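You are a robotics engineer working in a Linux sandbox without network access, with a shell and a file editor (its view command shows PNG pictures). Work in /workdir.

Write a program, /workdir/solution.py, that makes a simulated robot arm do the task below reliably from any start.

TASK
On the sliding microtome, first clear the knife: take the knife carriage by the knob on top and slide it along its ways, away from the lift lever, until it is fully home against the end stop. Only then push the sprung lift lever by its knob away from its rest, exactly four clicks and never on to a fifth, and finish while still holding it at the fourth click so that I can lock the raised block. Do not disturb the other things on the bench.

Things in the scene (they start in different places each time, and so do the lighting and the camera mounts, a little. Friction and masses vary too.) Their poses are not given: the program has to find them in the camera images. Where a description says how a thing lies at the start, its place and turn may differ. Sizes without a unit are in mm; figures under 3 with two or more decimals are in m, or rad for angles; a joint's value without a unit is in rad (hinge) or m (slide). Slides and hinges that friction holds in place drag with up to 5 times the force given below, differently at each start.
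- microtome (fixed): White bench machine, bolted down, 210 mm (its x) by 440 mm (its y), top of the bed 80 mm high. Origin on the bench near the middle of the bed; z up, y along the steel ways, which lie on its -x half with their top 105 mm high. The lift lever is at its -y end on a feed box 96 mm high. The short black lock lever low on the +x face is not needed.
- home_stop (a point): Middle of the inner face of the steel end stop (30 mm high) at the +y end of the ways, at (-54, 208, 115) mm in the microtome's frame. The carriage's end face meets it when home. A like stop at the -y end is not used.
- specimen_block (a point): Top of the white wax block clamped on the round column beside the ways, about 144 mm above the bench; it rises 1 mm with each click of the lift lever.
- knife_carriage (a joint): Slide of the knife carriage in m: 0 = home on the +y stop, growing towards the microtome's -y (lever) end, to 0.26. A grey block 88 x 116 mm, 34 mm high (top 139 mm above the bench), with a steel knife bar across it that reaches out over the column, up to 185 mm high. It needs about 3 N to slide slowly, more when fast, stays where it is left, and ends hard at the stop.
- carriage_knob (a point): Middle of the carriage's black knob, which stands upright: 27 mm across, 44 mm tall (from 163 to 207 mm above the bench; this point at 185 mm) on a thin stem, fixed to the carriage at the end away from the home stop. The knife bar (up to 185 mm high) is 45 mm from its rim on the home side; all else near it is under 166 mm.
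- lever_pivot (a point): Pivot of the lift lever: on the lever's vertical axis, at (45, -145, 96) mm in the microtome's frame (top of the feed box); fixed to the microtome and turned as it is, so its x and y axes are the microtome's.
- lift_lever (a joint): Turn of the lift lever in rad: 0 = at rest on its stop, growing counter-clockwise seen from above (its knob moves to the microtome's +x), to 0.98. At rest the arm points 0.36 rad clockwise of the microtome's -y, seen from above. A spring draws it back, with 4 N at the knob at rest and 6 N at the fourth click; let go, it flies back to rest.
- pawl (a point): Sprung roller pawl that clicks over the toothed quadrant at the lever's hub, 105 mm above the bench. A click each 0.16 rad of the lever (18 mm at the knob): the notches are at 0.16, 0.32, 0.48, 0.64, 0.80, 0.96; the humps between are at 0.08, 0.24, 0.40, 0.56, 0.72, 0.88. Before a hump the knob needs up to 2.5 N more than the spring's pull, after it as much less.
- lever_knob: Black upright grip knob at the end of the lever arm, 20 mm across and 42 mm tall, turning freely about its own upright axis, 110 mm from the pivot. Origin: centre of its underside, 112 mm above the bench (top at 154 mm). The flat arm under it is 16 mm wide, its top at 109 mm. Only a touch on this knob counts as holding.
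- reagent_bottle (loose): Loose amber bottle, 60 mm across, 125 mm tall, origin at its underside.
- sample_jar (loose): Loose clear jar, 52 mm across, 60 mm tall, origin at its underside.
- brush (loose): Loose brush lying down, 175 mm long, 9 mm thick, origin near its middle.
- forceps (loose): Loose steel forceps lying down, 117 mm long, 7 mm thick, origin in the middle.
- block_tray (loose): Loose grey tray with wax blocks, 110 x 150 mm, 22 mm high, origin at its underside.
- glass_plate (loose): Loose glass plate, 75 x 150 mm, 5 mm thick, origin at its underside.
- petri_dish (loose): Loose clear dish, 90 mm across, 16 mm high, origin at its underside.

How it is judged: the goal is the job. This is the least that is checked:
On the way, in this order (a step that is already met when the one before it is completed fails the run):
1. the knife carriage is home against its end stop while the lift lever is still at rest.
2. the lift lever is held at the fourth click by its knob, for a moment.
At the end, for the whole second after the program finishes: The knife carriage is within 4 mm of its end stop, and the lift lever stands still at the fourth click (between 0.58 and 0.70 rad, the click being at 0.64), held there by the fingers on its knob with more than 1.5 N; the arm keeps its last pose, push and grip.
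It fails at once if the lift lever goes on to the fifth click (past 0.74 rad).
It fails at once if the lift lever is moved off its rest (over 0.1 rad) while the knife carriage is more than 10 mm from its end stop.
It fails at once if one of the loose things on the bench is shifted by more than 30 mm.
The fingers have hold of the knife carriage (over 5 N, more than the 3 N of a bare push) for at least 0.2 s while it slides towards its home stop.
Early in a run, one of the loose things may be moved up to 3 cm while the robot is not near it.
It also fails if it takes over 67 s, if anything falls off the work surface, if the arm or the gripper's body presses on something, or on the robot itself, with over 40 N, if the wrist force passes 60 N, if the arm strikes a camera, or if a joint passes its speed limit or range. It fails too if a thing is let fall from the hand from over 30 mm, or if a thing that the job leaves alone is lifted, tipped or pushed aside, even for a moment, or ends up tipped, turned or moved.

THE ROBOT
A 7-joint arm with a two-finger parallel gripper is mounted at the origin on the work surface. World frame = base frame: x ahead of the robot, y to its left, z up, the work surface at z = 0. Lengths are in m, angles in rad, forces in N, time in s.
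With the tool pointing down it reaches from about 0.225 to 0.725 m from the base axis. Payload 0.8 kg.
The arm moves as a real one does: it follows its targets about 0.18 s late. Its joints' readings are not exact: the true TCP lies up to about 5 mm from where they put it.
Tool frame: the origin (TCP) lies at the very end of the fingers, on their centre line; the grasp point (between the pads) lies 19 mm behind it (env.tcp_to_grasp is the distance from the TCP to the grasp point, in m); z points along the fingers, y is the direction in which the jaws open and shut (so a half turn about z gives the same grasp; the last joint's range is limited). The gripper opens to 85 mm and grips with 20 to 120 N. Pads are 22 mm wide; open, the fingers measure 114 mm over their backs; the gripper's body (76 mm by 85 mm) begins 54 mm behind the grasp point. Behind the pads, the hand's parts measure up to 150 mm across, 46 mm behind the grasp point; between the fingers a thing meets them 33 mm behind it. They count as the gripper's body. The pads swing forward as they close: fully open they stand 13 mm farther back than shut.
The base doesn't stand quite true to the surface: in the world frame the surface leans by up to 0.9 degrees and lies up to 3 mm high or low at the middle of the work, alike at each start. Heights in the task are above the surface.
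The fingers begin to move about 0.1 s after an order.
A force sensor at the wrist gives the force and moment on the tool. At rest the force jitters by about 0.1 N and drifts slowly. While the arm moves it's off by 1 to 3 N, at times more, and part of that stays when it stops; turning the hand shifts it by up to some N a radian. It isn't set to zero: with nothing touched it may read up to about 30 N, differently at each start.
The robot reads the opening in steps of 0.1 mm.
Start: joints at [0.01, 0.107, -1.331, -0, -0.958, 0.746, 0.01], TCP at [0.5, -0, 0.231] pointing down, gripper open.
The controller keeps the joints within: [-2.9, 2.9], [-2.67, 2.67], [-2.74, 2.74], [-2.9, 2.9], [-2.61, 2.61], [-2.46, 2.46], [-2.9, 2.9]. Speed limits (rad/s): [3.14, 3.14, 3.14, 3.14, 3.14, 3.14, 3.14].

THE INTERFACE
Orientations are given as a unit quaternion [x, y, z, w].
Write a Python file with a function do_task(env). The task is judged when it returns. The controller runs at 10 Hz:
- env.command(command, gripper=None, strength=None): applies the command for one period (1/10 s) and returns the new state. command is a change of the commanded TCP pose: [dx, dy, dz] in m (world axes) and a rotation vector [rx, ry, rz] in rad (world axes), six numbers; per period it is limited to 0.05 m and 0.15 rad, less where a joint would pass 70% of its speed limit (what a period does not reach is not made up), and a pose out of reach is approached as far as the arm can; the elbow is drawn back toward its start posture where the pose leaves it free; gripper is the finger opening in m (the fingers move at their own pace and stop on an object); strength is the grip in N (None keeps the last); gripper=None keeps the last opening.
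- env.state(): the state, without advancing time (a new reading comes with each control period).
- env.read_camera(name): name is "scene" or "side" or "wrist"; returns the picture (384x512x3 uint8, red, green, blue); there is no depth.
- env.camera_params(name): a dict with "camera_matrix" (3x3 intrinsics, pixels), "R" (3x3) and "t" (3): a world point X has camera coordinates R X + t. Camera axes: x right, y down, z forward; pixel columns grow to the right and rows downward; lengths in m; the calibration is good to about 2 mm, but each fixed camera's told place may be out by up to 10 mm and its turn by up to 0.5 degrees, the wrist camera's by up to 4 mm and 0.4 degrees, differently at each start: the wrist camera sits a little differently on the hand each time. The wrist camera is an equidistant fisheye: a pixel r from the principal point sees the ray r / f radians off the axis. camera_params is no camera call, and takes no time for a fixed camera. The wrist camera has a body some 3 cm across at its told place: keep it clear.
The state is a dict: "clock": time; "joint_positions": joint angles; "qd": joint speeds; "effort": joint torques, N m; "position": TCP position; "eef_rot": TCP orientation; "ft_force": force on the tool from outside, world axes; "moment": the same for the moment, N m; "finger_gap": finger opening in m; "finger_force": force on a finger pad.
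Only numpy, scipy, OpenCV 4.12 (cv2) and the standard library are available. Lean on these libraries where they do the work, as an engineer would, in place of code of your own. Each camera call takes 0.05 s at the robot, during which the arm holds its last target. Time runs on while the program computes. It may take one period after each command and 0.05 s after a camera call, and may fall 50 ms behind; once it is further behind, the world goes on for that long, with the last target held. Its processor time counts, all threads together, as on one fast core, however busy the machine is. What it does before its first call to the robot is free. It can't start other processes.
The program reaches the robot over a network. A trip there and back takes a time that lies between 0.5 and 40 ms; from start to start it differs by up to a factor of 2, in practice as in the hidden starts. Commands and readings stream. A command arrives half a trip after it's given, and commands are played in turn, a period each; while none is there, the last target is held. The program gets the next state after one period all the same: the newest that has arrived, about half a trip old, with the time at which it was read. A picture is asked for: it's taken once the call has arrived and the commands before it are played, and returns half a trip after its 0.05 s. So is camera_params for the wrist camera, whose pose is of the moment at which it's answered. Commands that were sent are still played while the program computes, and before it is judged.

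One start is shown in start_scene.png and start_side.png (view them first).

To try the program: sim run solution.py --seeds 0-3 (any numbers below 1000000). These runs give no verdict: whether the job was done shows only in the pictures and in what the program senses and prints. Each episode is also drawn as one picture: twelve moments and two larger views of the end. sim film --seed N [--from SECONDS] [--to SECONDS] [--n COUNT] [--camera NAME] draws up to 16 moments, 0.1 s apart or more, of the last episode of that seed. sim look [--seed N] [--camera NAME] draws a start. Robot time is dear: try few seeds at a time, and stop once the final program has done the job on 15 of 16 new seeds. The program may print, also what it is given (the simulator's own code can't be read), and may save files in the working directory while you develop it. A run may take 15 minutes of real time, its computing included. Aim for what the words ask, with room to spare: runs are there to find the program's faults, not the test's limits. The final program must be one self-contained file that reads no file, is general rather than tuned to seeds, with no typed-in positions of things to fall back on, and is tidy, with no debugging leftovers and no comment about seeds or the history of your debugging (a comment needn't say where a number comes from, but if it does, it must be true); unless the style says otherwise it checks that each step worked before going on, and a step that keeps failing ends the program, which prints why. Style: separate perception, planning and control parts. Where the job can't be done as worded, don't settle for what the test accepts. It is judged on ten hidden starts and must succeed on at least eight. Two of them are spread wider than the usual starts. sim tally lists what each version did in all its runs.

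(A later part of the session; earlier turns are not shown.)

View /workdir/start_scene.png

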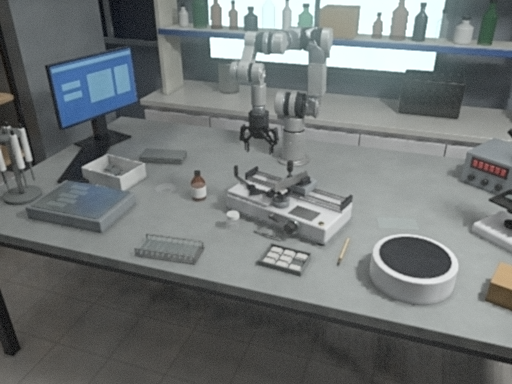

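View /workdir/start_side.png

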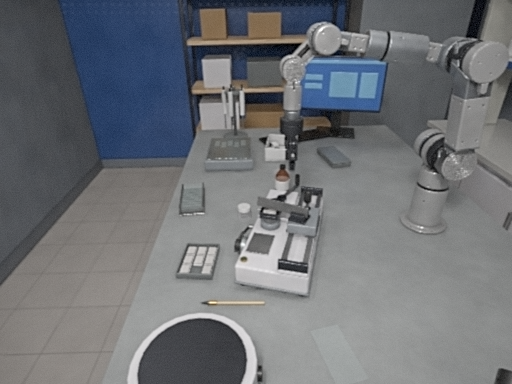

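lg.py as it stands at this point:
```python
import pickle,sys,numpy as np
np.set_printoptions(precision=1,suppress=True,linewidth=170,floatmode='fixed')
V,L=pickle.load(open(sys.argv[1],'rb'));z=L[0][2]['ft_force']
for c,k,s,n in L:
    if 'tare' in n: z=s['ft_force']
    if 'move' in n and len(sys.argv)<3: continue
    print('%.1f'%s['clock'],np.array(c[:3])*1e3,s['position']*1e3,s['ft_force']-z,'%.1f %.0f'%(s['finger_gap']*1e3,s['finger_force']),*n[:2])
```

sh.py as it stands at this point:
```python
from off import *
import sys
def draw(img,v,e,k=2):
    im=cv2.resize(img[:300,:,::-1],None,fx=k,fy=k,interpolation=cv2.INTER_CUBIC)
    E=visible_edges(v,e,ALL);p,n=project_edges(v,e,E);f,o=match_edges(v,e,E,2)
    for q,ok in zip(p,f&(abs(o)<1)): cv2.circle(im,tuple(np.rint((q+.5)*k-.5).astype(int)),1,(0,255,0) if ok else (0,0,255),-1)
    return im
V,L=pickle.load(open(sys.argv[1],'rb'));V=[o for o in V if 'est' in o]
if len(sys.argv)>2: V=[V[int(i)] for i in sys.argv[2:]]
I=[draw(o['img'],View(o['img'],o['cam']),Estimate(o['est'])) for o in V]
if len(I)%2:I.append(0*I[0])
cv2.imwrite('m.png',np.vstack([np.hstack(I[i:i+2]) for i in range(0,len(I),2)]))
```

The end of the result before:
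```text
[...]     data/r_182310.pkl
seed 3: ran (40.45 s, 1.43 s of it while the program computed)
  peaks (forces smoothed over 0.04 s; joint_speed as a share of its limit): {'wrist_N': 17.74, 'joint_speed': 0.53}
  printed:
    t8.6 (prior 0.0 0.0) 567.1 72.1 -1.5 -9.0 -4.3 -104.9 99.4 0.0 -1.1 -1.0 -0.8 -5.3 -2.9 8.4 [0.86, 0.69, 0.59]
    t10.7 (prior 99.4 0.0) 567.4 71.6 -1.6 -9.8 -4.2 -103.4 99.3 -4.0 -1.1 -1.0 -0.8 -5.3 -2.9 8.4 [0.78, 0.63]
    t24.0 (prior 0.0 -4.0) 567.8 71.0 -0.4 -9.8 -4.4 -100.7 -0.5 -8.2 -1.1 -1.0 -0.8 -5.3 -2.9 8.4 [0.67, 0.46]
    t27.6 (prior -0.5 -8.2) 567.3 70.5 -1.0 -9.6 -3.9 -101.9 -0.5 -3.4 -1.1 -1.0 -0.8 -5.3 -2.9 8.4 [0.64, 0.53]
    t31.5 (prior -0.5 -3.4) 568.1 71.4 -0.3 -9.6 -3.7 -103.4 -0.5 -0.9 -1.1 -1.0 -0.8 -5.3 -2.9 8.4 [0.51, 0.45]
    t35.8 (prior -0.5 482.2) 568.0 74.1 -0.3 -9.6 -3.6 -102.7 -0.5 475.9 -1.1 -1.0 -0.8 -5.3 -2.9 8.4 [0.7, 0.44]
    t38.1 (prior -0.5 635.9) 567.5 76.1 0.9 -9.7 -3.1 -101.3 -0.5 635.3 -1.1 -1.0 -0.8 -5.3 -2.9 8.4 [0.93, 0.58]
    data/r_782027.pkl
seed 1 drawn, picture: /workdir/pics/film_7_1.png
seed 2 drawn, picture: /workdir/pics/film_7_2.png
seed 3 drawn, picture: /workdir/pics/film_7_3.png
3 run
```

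```bash
cd /workdir; python3 lg.py data/r_860122.pkl | awk 'NR%2==0 || $1>32'; python3 sh.py data/r_782027.pkl 1 2 3 4 5 6; python3 cal.py | tail -35
```

View /workdir/m.png

View /workdir/pics/film_7_1.png

```text
13.3 [0.0 0.0 0.0] [489.1  99.9 170.7] [0.0 0.0 0.0] 52.0 0 wait tare
13.6 [0.0 0.0 0.0] [489.1  99.9 170.6] [0.0 0.0 0.0] 52.0 0 wait tare
13.8 [0.0 0.0 0.0] [489.1  99.9 170.6] [ 0.0 -0.0 -0.1] 40.0 0 wait grip
13.9 [0.0 0.0 0.0] [489.1  99.9 170.5] [-0.1  0.0 -0.3] 33.0 0 wait grip
14.2 [-0.0  0.0 -0.0] [489.3 100.9 170.8] [0.7 0.1 1.8] 26.3 24 comply grip
14.3 [0.0 0.1 0.1] [489.3 101.0 170.8] [0.2 1.0 0.5] 26.3 24 comply grip
14.6 [-0.0  0.1  0.0] [489.3 100.9 170.8] [-0.2  1.4  1.2] 26.3 24 comply grip
14.8 [0.0 0.0 0.0] [489.3 100.9 170.8] [-0.3  2.5  2.6] 25.8 44 grip send_carriage_home
14.9 [-0.0  0.2  0.2] [489.3 100.9 170.8] [-0.2  3.1  2.2] 25.8 44 comply grip
15.2 [-0.0  0.3  0.2] [489.3 100.9 170.9] [0.3 3.0 1.4] 25.8 44 comply grip
15.3 [0.2 1.2 0.0] [489.3 100.9 170.9] [ 1.1  2.1 -0.6] 25.8 44 comply advance
15.6 [ 0.6  2.7 -0.1] [489.3 100.9 170.9] [ 1.1 -2.0 -1.8] 25.8 43 comply advance
15.8 [ 0.9  4.1 -0.2] [489.3 100.9 170.9] [  0.2 -10.5  -0.9] 25.8 43 comply advance
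15.9 [ 1.0  5.2 -0.1] [490.3 106.9 170.9] [ -0.4 -12.1   1.0] 25.8 43 comply advance
16.1 [ 1.1  6.1 -0.1] [492.0 116.7 170.8] [ -1.3 -11.9   1.4] 25.8 43 comply advance
16.4 [ 1.2  6.7 -0.0] [494.0 128.4 170.7] [ -1.9 -12.3   2.1] 25.8 43 comply advance
16.6 [1.2 6.8 0.0] [496.3 141.4 170.6] [ -1.8 -12.1   2.0] 25.8 43 comply advance
16.8 [1.2 6.7 0.1] [498.6 154.8 170.5] [ -2.1 -11.6   2.8] 25.8 43 comply advance
16.9 [1.1 6.1 0.0] [500.9 168.1 170.4] [ -2.0 -11.9   3.1] 25.8 43 comply advance
17.1 [0.9 5.2 0.1] [503.1 180.4 170.4] [ -1.5 -10.9   2.1] 25.8 43 comply advance
17.4 [0.7 4.1 0.1] [504.9 191.1 170.3] [ -1.7 -11.8   1.1] 25.8 43 comply advance
17.6 [0.5 2.7 0.1] [506.4 199.7 170.2] [ -1.8 -10.9   1.4] 25.8 43 comply advance
17.8 [0.2 1.2 0.1] [507.4 205.6 170.2] [ -2.0 -10.7   1.9] 25.8 43 comply advance
17.9 [0.2 1.2 0.1] [507.9 208.5 170.2] [ -1.9 -10.9   1.0] 25.8 43 comply advance
18.1 [0.2 1.2 0.0] [508.3 210.5 170.1] [ -1.6 -11.2   0.8] 25.8 43 comply advance
18.4 [0.2 1.2 0.1] [508.7 212.7 170.2] [ -1.7 -11.2   0.9] 25.8 43 comply advance
18.6 [0.2 1.2 0.0] [509.1 215.1 170.1] [ -2.1 -11.2   0.8] 25.8 43 comply advance
18.8 [ 0.2  1.2 -0.0] [509.5 217.4 170.1] [ -1.7 -11.4   0.7] 25.8 43 comply advance
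18.9 [0.2 1.2 0.0] [509.9 219.8 170.1] [ -1.6 -11.5   0.4] 25.8 43 comply advance
19.1 [ 0.2  1.2 -0.0] [510.3 222.1 170.1] [ -2.1 -11.7   0.2] 25.8 43 comply advance
19.4 [0.2 1.2 0.0] [510.4 222.9 170.1] [ -1.7 -14.0   0.5] 25.8 43 comply advance
19.6 [0.3 1.2 0.1] [510.4 222.9 170.0] [ -2.2 -16.8   1.8] 25.8 44 comply advance
19.8 [0.2 1.2 0.1] [510.4 222.9 170.0] [ -3.0 -19.5   2.1] 25.8 45 comply advance
19.9 [-0.2 -1.6  0.2] [510.4 222.8 170.0] [ -3.1 -20.4   2.2] 25.8 45 release let_go
20.1 [-0.3 -1.6  0.2] [510.4 222.8 170.0] [ -3.3 -17.7   0.1] 25.8 45 release let_go
20.4 [-0.3 -1.2 -0.0] [510.4 222.8 170.0] [ -2.9 -13.6  -1.3] 25.8 44 release let_go
20.6 [-0.2 -0.9 -0.2] [510.4 222.8 169.9] [ -1.9 -10.6  -1.8] 25.8 43 release let_go
20.8 [-0.1 -0.8 -0.1] [510.5 222.8 169.9] [-1.6 -8.4 -1.7] 25.8 43 release let_go
20.9 [-0.1 -0.6 -0.1] [510.5 222.9 169.9] [-1.2 -6.6 -1.7] 25.8 43 release let_go
21.1 [-0.1 -0.4 -0.1] [510.5 222.9 169.9] [-0.9 -5.5 -1.5] 25.8 43 release let_go
21.4 [-0.0 -0.4 -0.2] [510.5 222.9 169.9] [-0.4 -5.3 -2.8] 25.8 43 release let_go
21.6 [-0.0 -0.4 -0.3] [510.5 222.9 169.9] [-0.2 -5.1 -3.7] 25.8 43 release let_go
21.8 [-0.0 -0.4 -0.3] [510.6 223.0 169.9] [-0.6 -5.3 -3.9] 25.8 43 release let_go
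21.9 [-0.1 -0.4 -0.3] [510.6 223.0 169.9] [-1.6 -5.1 -3.9] 25.8 43 release let_go
22.1 [-0.2 -0.4 -0.3] [510.6 223.0 169.9] [-2.7 -4.4 -3.0] 25.8 44 release let_go
22.4 [-0.2 -0.3 -0.2] [510.6 223.0 169.8] [-3.6 -3.4 -1.4] 25.8 44 release let_go
22.6 [-0.3 -0.2 -0.1] [510.7 223.0 169.8] [-4.2 -2.1  0.1] 25.8 45 release let_go
22.8 [-0.4 -0.1  0.1] [510.7 223.0 169.8] [-4.2 -0.8  1.2] 25.8 45 release let_go
22.9 [0.0 0.0 0.0] [517.0 225.4 170.4] [2.6 1.4 0.5] 37.9 0 release let_go
23.1 [0.0 0.0 2.6] [512.9 222.6 170.1] [-0.3 -0.3 -0.8] 52.0 0 let_go send_carriage_home
23.4 [ 0.0  0.0 11.2] [509.2 220.7 172.4] [-1.1 -0.4 -1.0] 52.0 0 let_go send_carriage_home
23.6 [ 0.0  0.0 13.2] [510.6 221.1 194.1] [-0.4 -0.2 -0.5] 52.0 0 let_go send_carriage_home
23.8 [0.0 0.0 7.5] [510.8 221.1 219.0] [-0.3 -0.5 -0.3] 52.0 0 let_go send_carriage_home
23.9 [0.0 0.0 0.0] [510.7 221.0 234.6] [-0.0  0.6 -0.2] 52.0 0 wait let_go
24.1 [0.0 0.0 0.0] [510.0 220.7 237.3] [-0.4 -0.1 -0.4] 52.0 0 wait let_go
30.8 [0.0 0.0 0.0] [ 512.4 -137.5  121.9] [0.0 0.0 0.0] 45.0 0 wait tare
31.0 [0.0 0.0 0.0] [ 512.4 -137.5  121.8] [0.0 0.0 0.0] 45.0 0 wait tare
31.2 [0.0 0.0 0.0] [ 512.4 -137.5  121.8] [-0.0  0.1 -0.2] 33.0 0 wait grip
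31.4 [0.0 0.0 0.0] [ 512.3 -137.5  121.8] [-0.2  0.1  0.0] 25.9 0 wait grip
31.6 [-0.0 -0.0 -0.0] [ 513.4 -137.7  122.0] [ 0.7 -0.6  0.0] 19.3 25 comply grip
31.8 [ 0.0 -0.0 -0.1] [ 513.4 -137.7  122.0] [ 0.5 -0.1  0.3] 19.3 25 comply grip
32.0 [ 0.0 -0.0 -0.0] [ 513.4 -137.7  122.0] [0.3 0.0 0.8] 19.3 25 comply grip
32.1 [ 0.0 -0.0  0.1] [ 513.4 -137.7  122.0] [0.3 0.0 1.1] 19.3 25 comply grip
32.2 [0.0 0.0 0.0] [ 513.4 -137.7  122.0] [ 0.3 -0.1  1.6] 18.8 46 grip take_lever
32.3 [ 0.0 -0.0  0.1] [ 513.4 -137.7  122.0] [ 0.6 -0.2  1.7] 18.8 46 comply grip
32.4 [ 0.1 -0.0  0.1] [ 513.4 -137.7  122.0] [0.7 0.0 1.8] 18.8 46 comply grip
32.5 [ 0.1 -0.0  0.1] [ 513.4 -137.7  122.0] [0.7 0.1 2.0] 18.8 46 comply grip
32.6 [0.1 0.0 0.2] [ 513.4 -137.7  122.0] [ 1.1 -0.1  2.0] 18.8 46 comply grip
32.8 [ 1.6 -0.9  0.2] [ 513.4 -137.7  122.0] [ 1.5 -0.1  1.9] 18.8 46 comply swing_lever
32.9 [ 1.6 -0.8  0.2] [ 513.4 -137.7  122.0] [1.2 0.1 2.0] 18.8 46 comply swing_lever
33.0 [ 1.6 -0.8  0.2] [ 513.4 -137.7  122.0] [-0.1  0.8  2.7] 18.8 46 comply swing_lever
33.1 [ 1.6 -0.9  0.2] [ 513.4 -137.8  122.0] [-1.7  2.1  3.2] 18.8 46 comply swing_lever
33.2 [ 1.6 -0.8  0.3] [ 513.6 -137.9  122.0] [-3.9  3.9  4.0] 18.8 46 comply swing_lever
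33.3 [ 1.6 -0.8  0.3] [ 513.8 -138.0  122.0] [-5.2  5.2  4.9] 18.8 46 comply swing_lever
33.4 [ 1.6 -0.8  0.4] [ 515.4 -138.9  122.0] [-5.1  4.7  3.5] 18.8 46 comply swing_lever
33.5 [ 1.6 -0.7  0.3] [ 517.2 -139.9  122.0] [-4.5  4.7  2.6] 18.8 46 comply swing_lever
33.6 [ 1.7 -0.7  0.2] [ 519.1 -140.8  122.1] [-4.7  4.5  1.7] 18.8 46 comply swing_lever
33.7 [ 1.7 -0.7  0.2] [ 521.0 -141.7  122.1] [-3.8  4.1  1.1] 18.8 46 comply swing_lever
33.8 [ 1.7 -0.6  0.1] [ 522.9 -142.6  122.1] [-2.9  3.5  0.1] 18.8 45 comply swing_lever
33.9 [ 1.7 -0.6  0.0] [ 525.9 -143.9  122.2] [-2.6  3.2 -1.8] 18.8 45 comply swing_lever
34.0 [ 1.7 -0.5 -0.1] [ 528.7 -145.1  122.3] [-1.5  2.6 -4.2] 18.8 45 comply swing_lever
34.1 [ 1.7 -0.5 -0.3] [ 529.4 -145.3  122.3] [-3.3  3.5 -4.9] 18.8 45 comply swing_lever
34.2 [ 1.7 -0.5 -0.4] [ 529.6 -145.4  122.3] [-5.4  4.6 -3.8] 18.8 45 comply swing_lever
34.3 [ 1.8 -0.5 -0.3] [ 530.3 -145.6  122.2] [-7.1  4.8 -2.4] 18.8 45 comply swing_lever
34.4 [ 1.7 -0.5 -0.2] [ 533.0 -146.6  122.2] [-5.8  3.9 -2.2] 18.8 45 comply swing_lever
34.5 [ 1.8 -0.4 -0.1] [ 535.3 -147.4  122.2] [-5.3  3.8 -2.4] 18.8 45 comply swing_lever
34.6 [ 1.8 -0.4 -0.2] [ 537.7 -148.2  122.2] [-4.7  3.8 -1.8] 18.8 45 comply swing_lever
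34.7 [ 1.8 -0.3 -0.1] [ 540.1 -148.8  122.2] [-4.4  3.3 -2.3] 18.8 45 comply swing_lever
34.8 [ 1.8 -0.3 -0.2] [ 542.5 -149.4  122.2] [-3.8  2.8 -2.4] 18.8 45 comply swing_lever
34.9 [ 1.8 -0.3 -0.2] [ 545.2 -150.1  122.2] [-2.7  3.2 -3.3] 18.8 45 comply swing_lever
35.0 [ 1.8 -0.2 -0.3] [ 546.3 -150.3  122.2] [-4.4  3.9 -2.2] 18.8 45 comply swing_lever
35.1 [ 1.7 -0.1 -0.2] [ 546.5 -150.4  122.2] [-6.0  4.5 -0.5] 18.8 45 comply swing_lever
35.2 [ 1.6 -0.1 -0.0] [ 546.8 -150.4  122.1] [-7.9  4.6  1.0] 18.8 45 comply swing_lever
35.3 [ 1.6 -0.1  0.1] [ 549.0 -150.9  122.1] [-7.0  4.4 -0.1] 18.8 45 comply swing_lever
35.4 [1.4 0.0 0.0] [ 551.0 -151.2  122.1] [-6.7  4.5 -0.4] 18.8 45 comply swing_lever
35.5 [ 1.2  0.1 -0.0] [ 553.0 -151.5  122.1] [-6.1  4.1  0.2] 18.8 45 comply swing_lever
35.6 [1.0 0.1 0.0] [ 554.7 -151.7  122.1] [-5.9  3.6 -0.5] 18.8 45 comply swing_lever
35.7 [ 0.8  0.1 -0.0] [ 556.2 -151.9  122.2] [-5.0  3.6 -0.6] 18.8 45 comply swing_lever
35.8 [ 0.7  0.2 -0.0] [ 557.4 -152.0  122.2] [-5.3  3.4 -0.4] 18.8 45 comply swing_lever
35.9 [ 0.5  0.2 -0.0] [ 558.5 -152.1  122.2] [-4.9  3.3 -0.8] 18.8 45 comply swing_lever
36.0 [ 0.4  0.2 -0.1] [ 559.3 -152.2  122.2] [-4.8  2.8 -0.5] 18.8 45 comply swing_lever
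36.1 [ 0.3  0.2 -0.0] [ 560.0 -152.3  122.2] [-4.6  2.6 -0.8] 18.8 45 comply swing_lever
36.2 [ 0.3  0.1 -0.1] [ 561.1 -152.3  122.2] [-4.6  1.8 -1.7] 18.8 45 comply swing_lever
36.3 [ 0.3  0.1 -0.1] [ 561.9 -152.4  122.2] [-4.6  1.0 -1.4] 18.8 45 comply swing_lever
36.4 [ 0.3  0.0 -0.1] [ 562.6 -152.4  122.2] [-4.1 -0.2 -1.5] 18.8 45 comply swing_lever
36.5 [0.0 0.0 0.0] [ 563.1 -152.4  122.2] [-4.1 -0.9 -1.6] 18.8 45 wait swing_lever
36.6 [0.0 0.0 0.0] [ 563.5 -152.4  122.2] [-3.7 -1.2 -2.1] 18.8 45 wait swing_lever
36.7 [0.0 0.0 0.0] [ 563.6 -152.4  122.2] [-3.8 -2.2 -2.0] 18.8 45 wait swing_lever
36.8 [0.0 0.0 0.0] [ 563.7 -152.4  122.2] [-3.9 -3.0 -2.1] 18.8 45 wait swing_lever
36.9 [0.0 0.0 0.0] [ 563.7 -152.3  122.2] [-4.1 -3.9 -2.1] 18.8 45 wait swing_lever
37.0 [0.0 0.0 0.0] [ 563.7 -152.3  122.2] [-4.3 -4.3 -2.0] 18.8 45 wait swing_lever
37.1 [ 1.6 -0.4 -0.1] [ 563.7 -152.3  122.2] [-4.4 -4.5 -2.2] 18.8 45 comply swing_lever
37.2 [ 1.6 -0.4 -0.2] [ 563.8 -152.3  122.2] [-5.6 -4.2 -1.2] 18.8 45 comply swing_lever
37.3 [ 1.6 -0.4 -0.1] [ 563.9 -152.4  122.2] [-6.6 -3.4 -0.1] 18.8 46 comply swing_lever
37.4 [ 1.6 -0.4  0.0] [ 564.1 -152.4  122.1] [-8.2 -3.1  1.3] 18.8 46 comply swing_lever
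37.5 [ 1.5 -0.3  0.1] [ 564.8 -152.4  122.1] [-8.8 -2.4  1.5] 18.8 46 comply swing_lever
37.6 [ 1.5 -0.3  0.1] [ 567.1 -152.5  122.1] [-7.6 -2.2  1.3] 18.8 46 comply swing_lever
37.7 [ 1.2 -0.2  0.1] [ 569.1 -152.5  122.1] [-7.3 -1.9  0.5] 18.8 46 comply swing_lever
37.8 [ 1.1 -0.1  0.0] [ 570.9 -152.5  122.1] [-7.0 -2.0  0.8] 18.8 46 comply swing_lever
37.9 [ 0.9 -0.1  0.1] [ 572.5 -152.5  122.1] [-6.8 -1.3  0.6] 18.8 45 comply swing_lever
38.0 [ 0.7 -0.1  0.0] [ 573.9 -152.4  122.1] [-6.3 -1.2 -0.2] 18.8 45 comply swing_lever
38.1 [ 0.6 -0.0 -0.0] [ 575.0 -152.4  122.1] [-6.0 -1.3 -0.1] 18.8 45 comply swing_lever
38.2 [ 0.5 -0.0 -0.0] [ 576.0 -152.3  122.1] [-5.1 -1.3 -0.7] 18.8 45 comply swing_lever
38.3 [ 0.4 -0.1 -0.1] [ 576.7 -152.3  122.1] [-5.0 -1.5 -0.5] 18.8 45 comply swing_lever
38.4 [ 0.3 -0.1 -0.0] [ 577.6 -152.2  122.1] [-5.0 -0.6 -0.6] 18.8 45 comply swing_lever
38.5 [ 0.3  0.0 -0.0] [ 578.3 -152.1  122.1] [-4.5 -0.3 -0.5] 18.8 45 comply swing_lever
38.6 [ 0.3  0.0 -0.0] [ 578.8 -152.1  122.1] [-4.6  0.1 -0.5] 18.8 46 comply swing_lever
38.7 [ 0.3  0.1 -0.0] [ 579.2 -152.1  122.1] [-4.7  0.3 -0.1] 18.8 46 comply swing_lever
38.8 [0.0 0.0 0.0] [ 579.6 -152.0  122.1] [-4.7  0.5 -0.1] 18.8 46 wait swing_lever
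38.9 [0.0 0.0 0.0] [ 579.8 -152.0  122.1] [-4.6  0.8 -0.0] 18.8 46 wait swing_lever
39.0 [0.0 0.0 0.0] [ 579.9 -152.0  122.1] [-4.4  0.9  0.1] 18.8 46 wait swing_lever
39.1 [0.0 0.0 0.0] [ 579.9 -152.0  122.1] [-4.6  0.8  0.2] 18.8 46 wait swing_lever
39.2 [0.0 0.0 0.0] [ 579.9 -152.0  122.1] [-4.5  1.3  0.2] 18.8 46 wait swing_lever
39.3 [0.0 0.0 0.0] [ 579.9 -152.0  122.1] [-4.3  1.6  0.2] 18.8 46 wait swing_lever
39.5 [0.0 0.0 0.0] [ 579.9 -152.1  122.1] [-4.3  1.9  0.3] 18.8 46 wait push_lever
39.6 [0.0 0.0 0.0] [ 579.9 -152.1  122.1] [-4.2  2.1  0.4] 18.8 46 wait push_lever
39.7 [0.0 0.0 0.0] [ 579.9 -152.1  122.1] [-4.3  2.4  0.4] 18.8 46 wait push_lever
39.8 [0.0 0.0 0.0] [ 579.9 -152.1  122.1] [-4.4  2.8  0.4] 18.8 46 wait push_lever
39.9 [0.0 0.0 0.0] [ 579.8 -152.1  122.1] [-4.6  3.1  0.6] 18.8 46 wait push_lever
40.0 [0.0 0.0 0.0] [ 579.7 -152.1  122.0] [-4.6  3.1  0.4] 18.8 46 wait push_lever
40.1 [0.0 0.0 0.0] [ 579.7 -152.1  122.1] [-4.6  3.2  0.6] 18.8 46 wait push_lever
40.2 [0.0 0.0 0.0] [ 579.7 -152.1  122.1] [-4.5  3.2  0.6] 18.8 46 wait push_lever
40.3 [0.0 0.0 0.0] [ 579.7 -152.1  122.1] [-4.6  3.2  0.6] 18.8 46 wait push_lever
40.4 [0.0 0.0 0.0] [ 579.7 -152.1  122.1] [-4.6  3.2  0.5] 18.8 46 wait push_lever
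feed box, end [ 101.  -214.9   95.2] [   0.  -214.9   95.2] out 0.4 hit 0.72
feed box, outer side [106.4 -36.   87. ] [ 106.4 -212.    87. ] out -1.4 hit 0.93
feed box, inner side [  -3.9 -205.    94.6] [ -3.9 -36.   94.6] out 1.1 hit 0.87
bed, outer side [107.6 206.   75.4] [107.6 120.   75.4] out -1.1 hit 0.77
bed, end [ -5.  219.4  77.2] [100.  219.4  77.2] out -1.4 hit 0.98
steel plate [26.  54.3 78.4] [97.  54.3 78.4] out -1.3 hit 0.85
steel plate [97.1 53.  81.3] [ 97.1 155.   81.3] out 0.1 hit 0.87
steel plate [ 97.  156.1  82. ] [ 26.  156.1  82. ] out 1.1 hit 0.78
steel plate [ 25.9 155.   83.1] [25.9 53.  83.1] out 0.1 hit 0.82
inner way, inside [-30.7 200.  105.3] [ -30.7 -200.   105.3] out -0.0 hit 0.87
inner way, outside [-17.5 200.  104. ] [ -17.5 -200.   104. ] out 0.2 hit 0.86
outer way, inside [-77.3 200.  105.6] [ -77.3 -200.   105.6] out 0.0 hit 0.88
outer way, outside [-90.9 200.  105.3] [ -90.9 -200.   105.3] out 0.2 hit 0.84
home stop [-12.4 208.  121.1] [-12.4 219.  121.1] out 0.6 hit 0.92
home stop [-13.  219.6 123.8] [-94.5 219.6 123.8] out 0.6 hit 0.72
home stop [-94.4 219.  122.9] [-94.4 208.  122.9] out -0.1 hit 0.95
far stop [ -96.1 -208.   120.5] [ -96.1 -220.   120.5] out 1.6 hit 0.88
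far stop [ -94.5 -219.9  121.4] [ -13.  -219.9  121.4] out -0.1 hit 0.92
far stop [ -12.9 -220.   122.8] [ -12.9 -208.   122.8] out 0.1 hit 0.64
pawl housing [ 30.2 -42.  114.9] [ 30.2 -66.  114.9] out -0.2 hit 0.96
pawl housing [ 30.  -65.4 113.1] [ 60.  -65.4 113.1] out -0.6 hit 0.75
pawl housing [ 60.  -66.  114.3] [ 60.  -42.  114.3] out 0.0 hit 0.97
hub, outer side [  49.8 -162.3  108.4] [  62.2 -139.7  108.4] out -0.0 hit 0.91
hub, inner side [  35.7 -129.4  102. ] [  29.5 -154.5  102. ] out 0.3 hit 0.70
quadrant, outer side [  62.2 -136.6  107. ] [  95.2 -118.1  107. ] out -0.2 hit 0.81
quadrant, teeth [ 100.1 -112.4  105.9] [ 54.9 -81.8 105.9] out 0.8 hit 0.71
quadrant, inner side [ 39.1 -90.  104.3] [  41.1 -126.   104.3] out -0.1 hit 0.77
arm, outer side [  19.9 -231.7  108.9] [  44.6 -166.2  108.9] out -0.7 hit 0.78
arm, inner side [  31.2 -161.2  109. ] [   6.6 -226.7  109. ] out -0.5 hit 0.82
carriage [-12.  207.9 138.4] [-95.  207.9 138.4] out 1.4 hit 0.64
carriage [-94.3 206.5 142.5] [-94.3  94.  142.5] out -0.7 hit 0.59
carriage [-95.   95.1 138. ] [-12.   95.1 138. ] out -1.1 hit 0.73
knife, home side [-64.8 178.1 181.6] [ 97.2 142.1 181.6] out -1.0 hit 0.84
knife, knob side [-65.8 172.4 180.9] [ 96.2 136.4 180.9] out -0.9 hit 0.92
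f,c [ 0. -0.  0.] knob [-0.6  0.2] [(np.float64(0.6819221967963387), np.float64(-0.4078085690979001)), (np.float64(0.4922232387923147), np.float64(-0.4601114007333383))]
```

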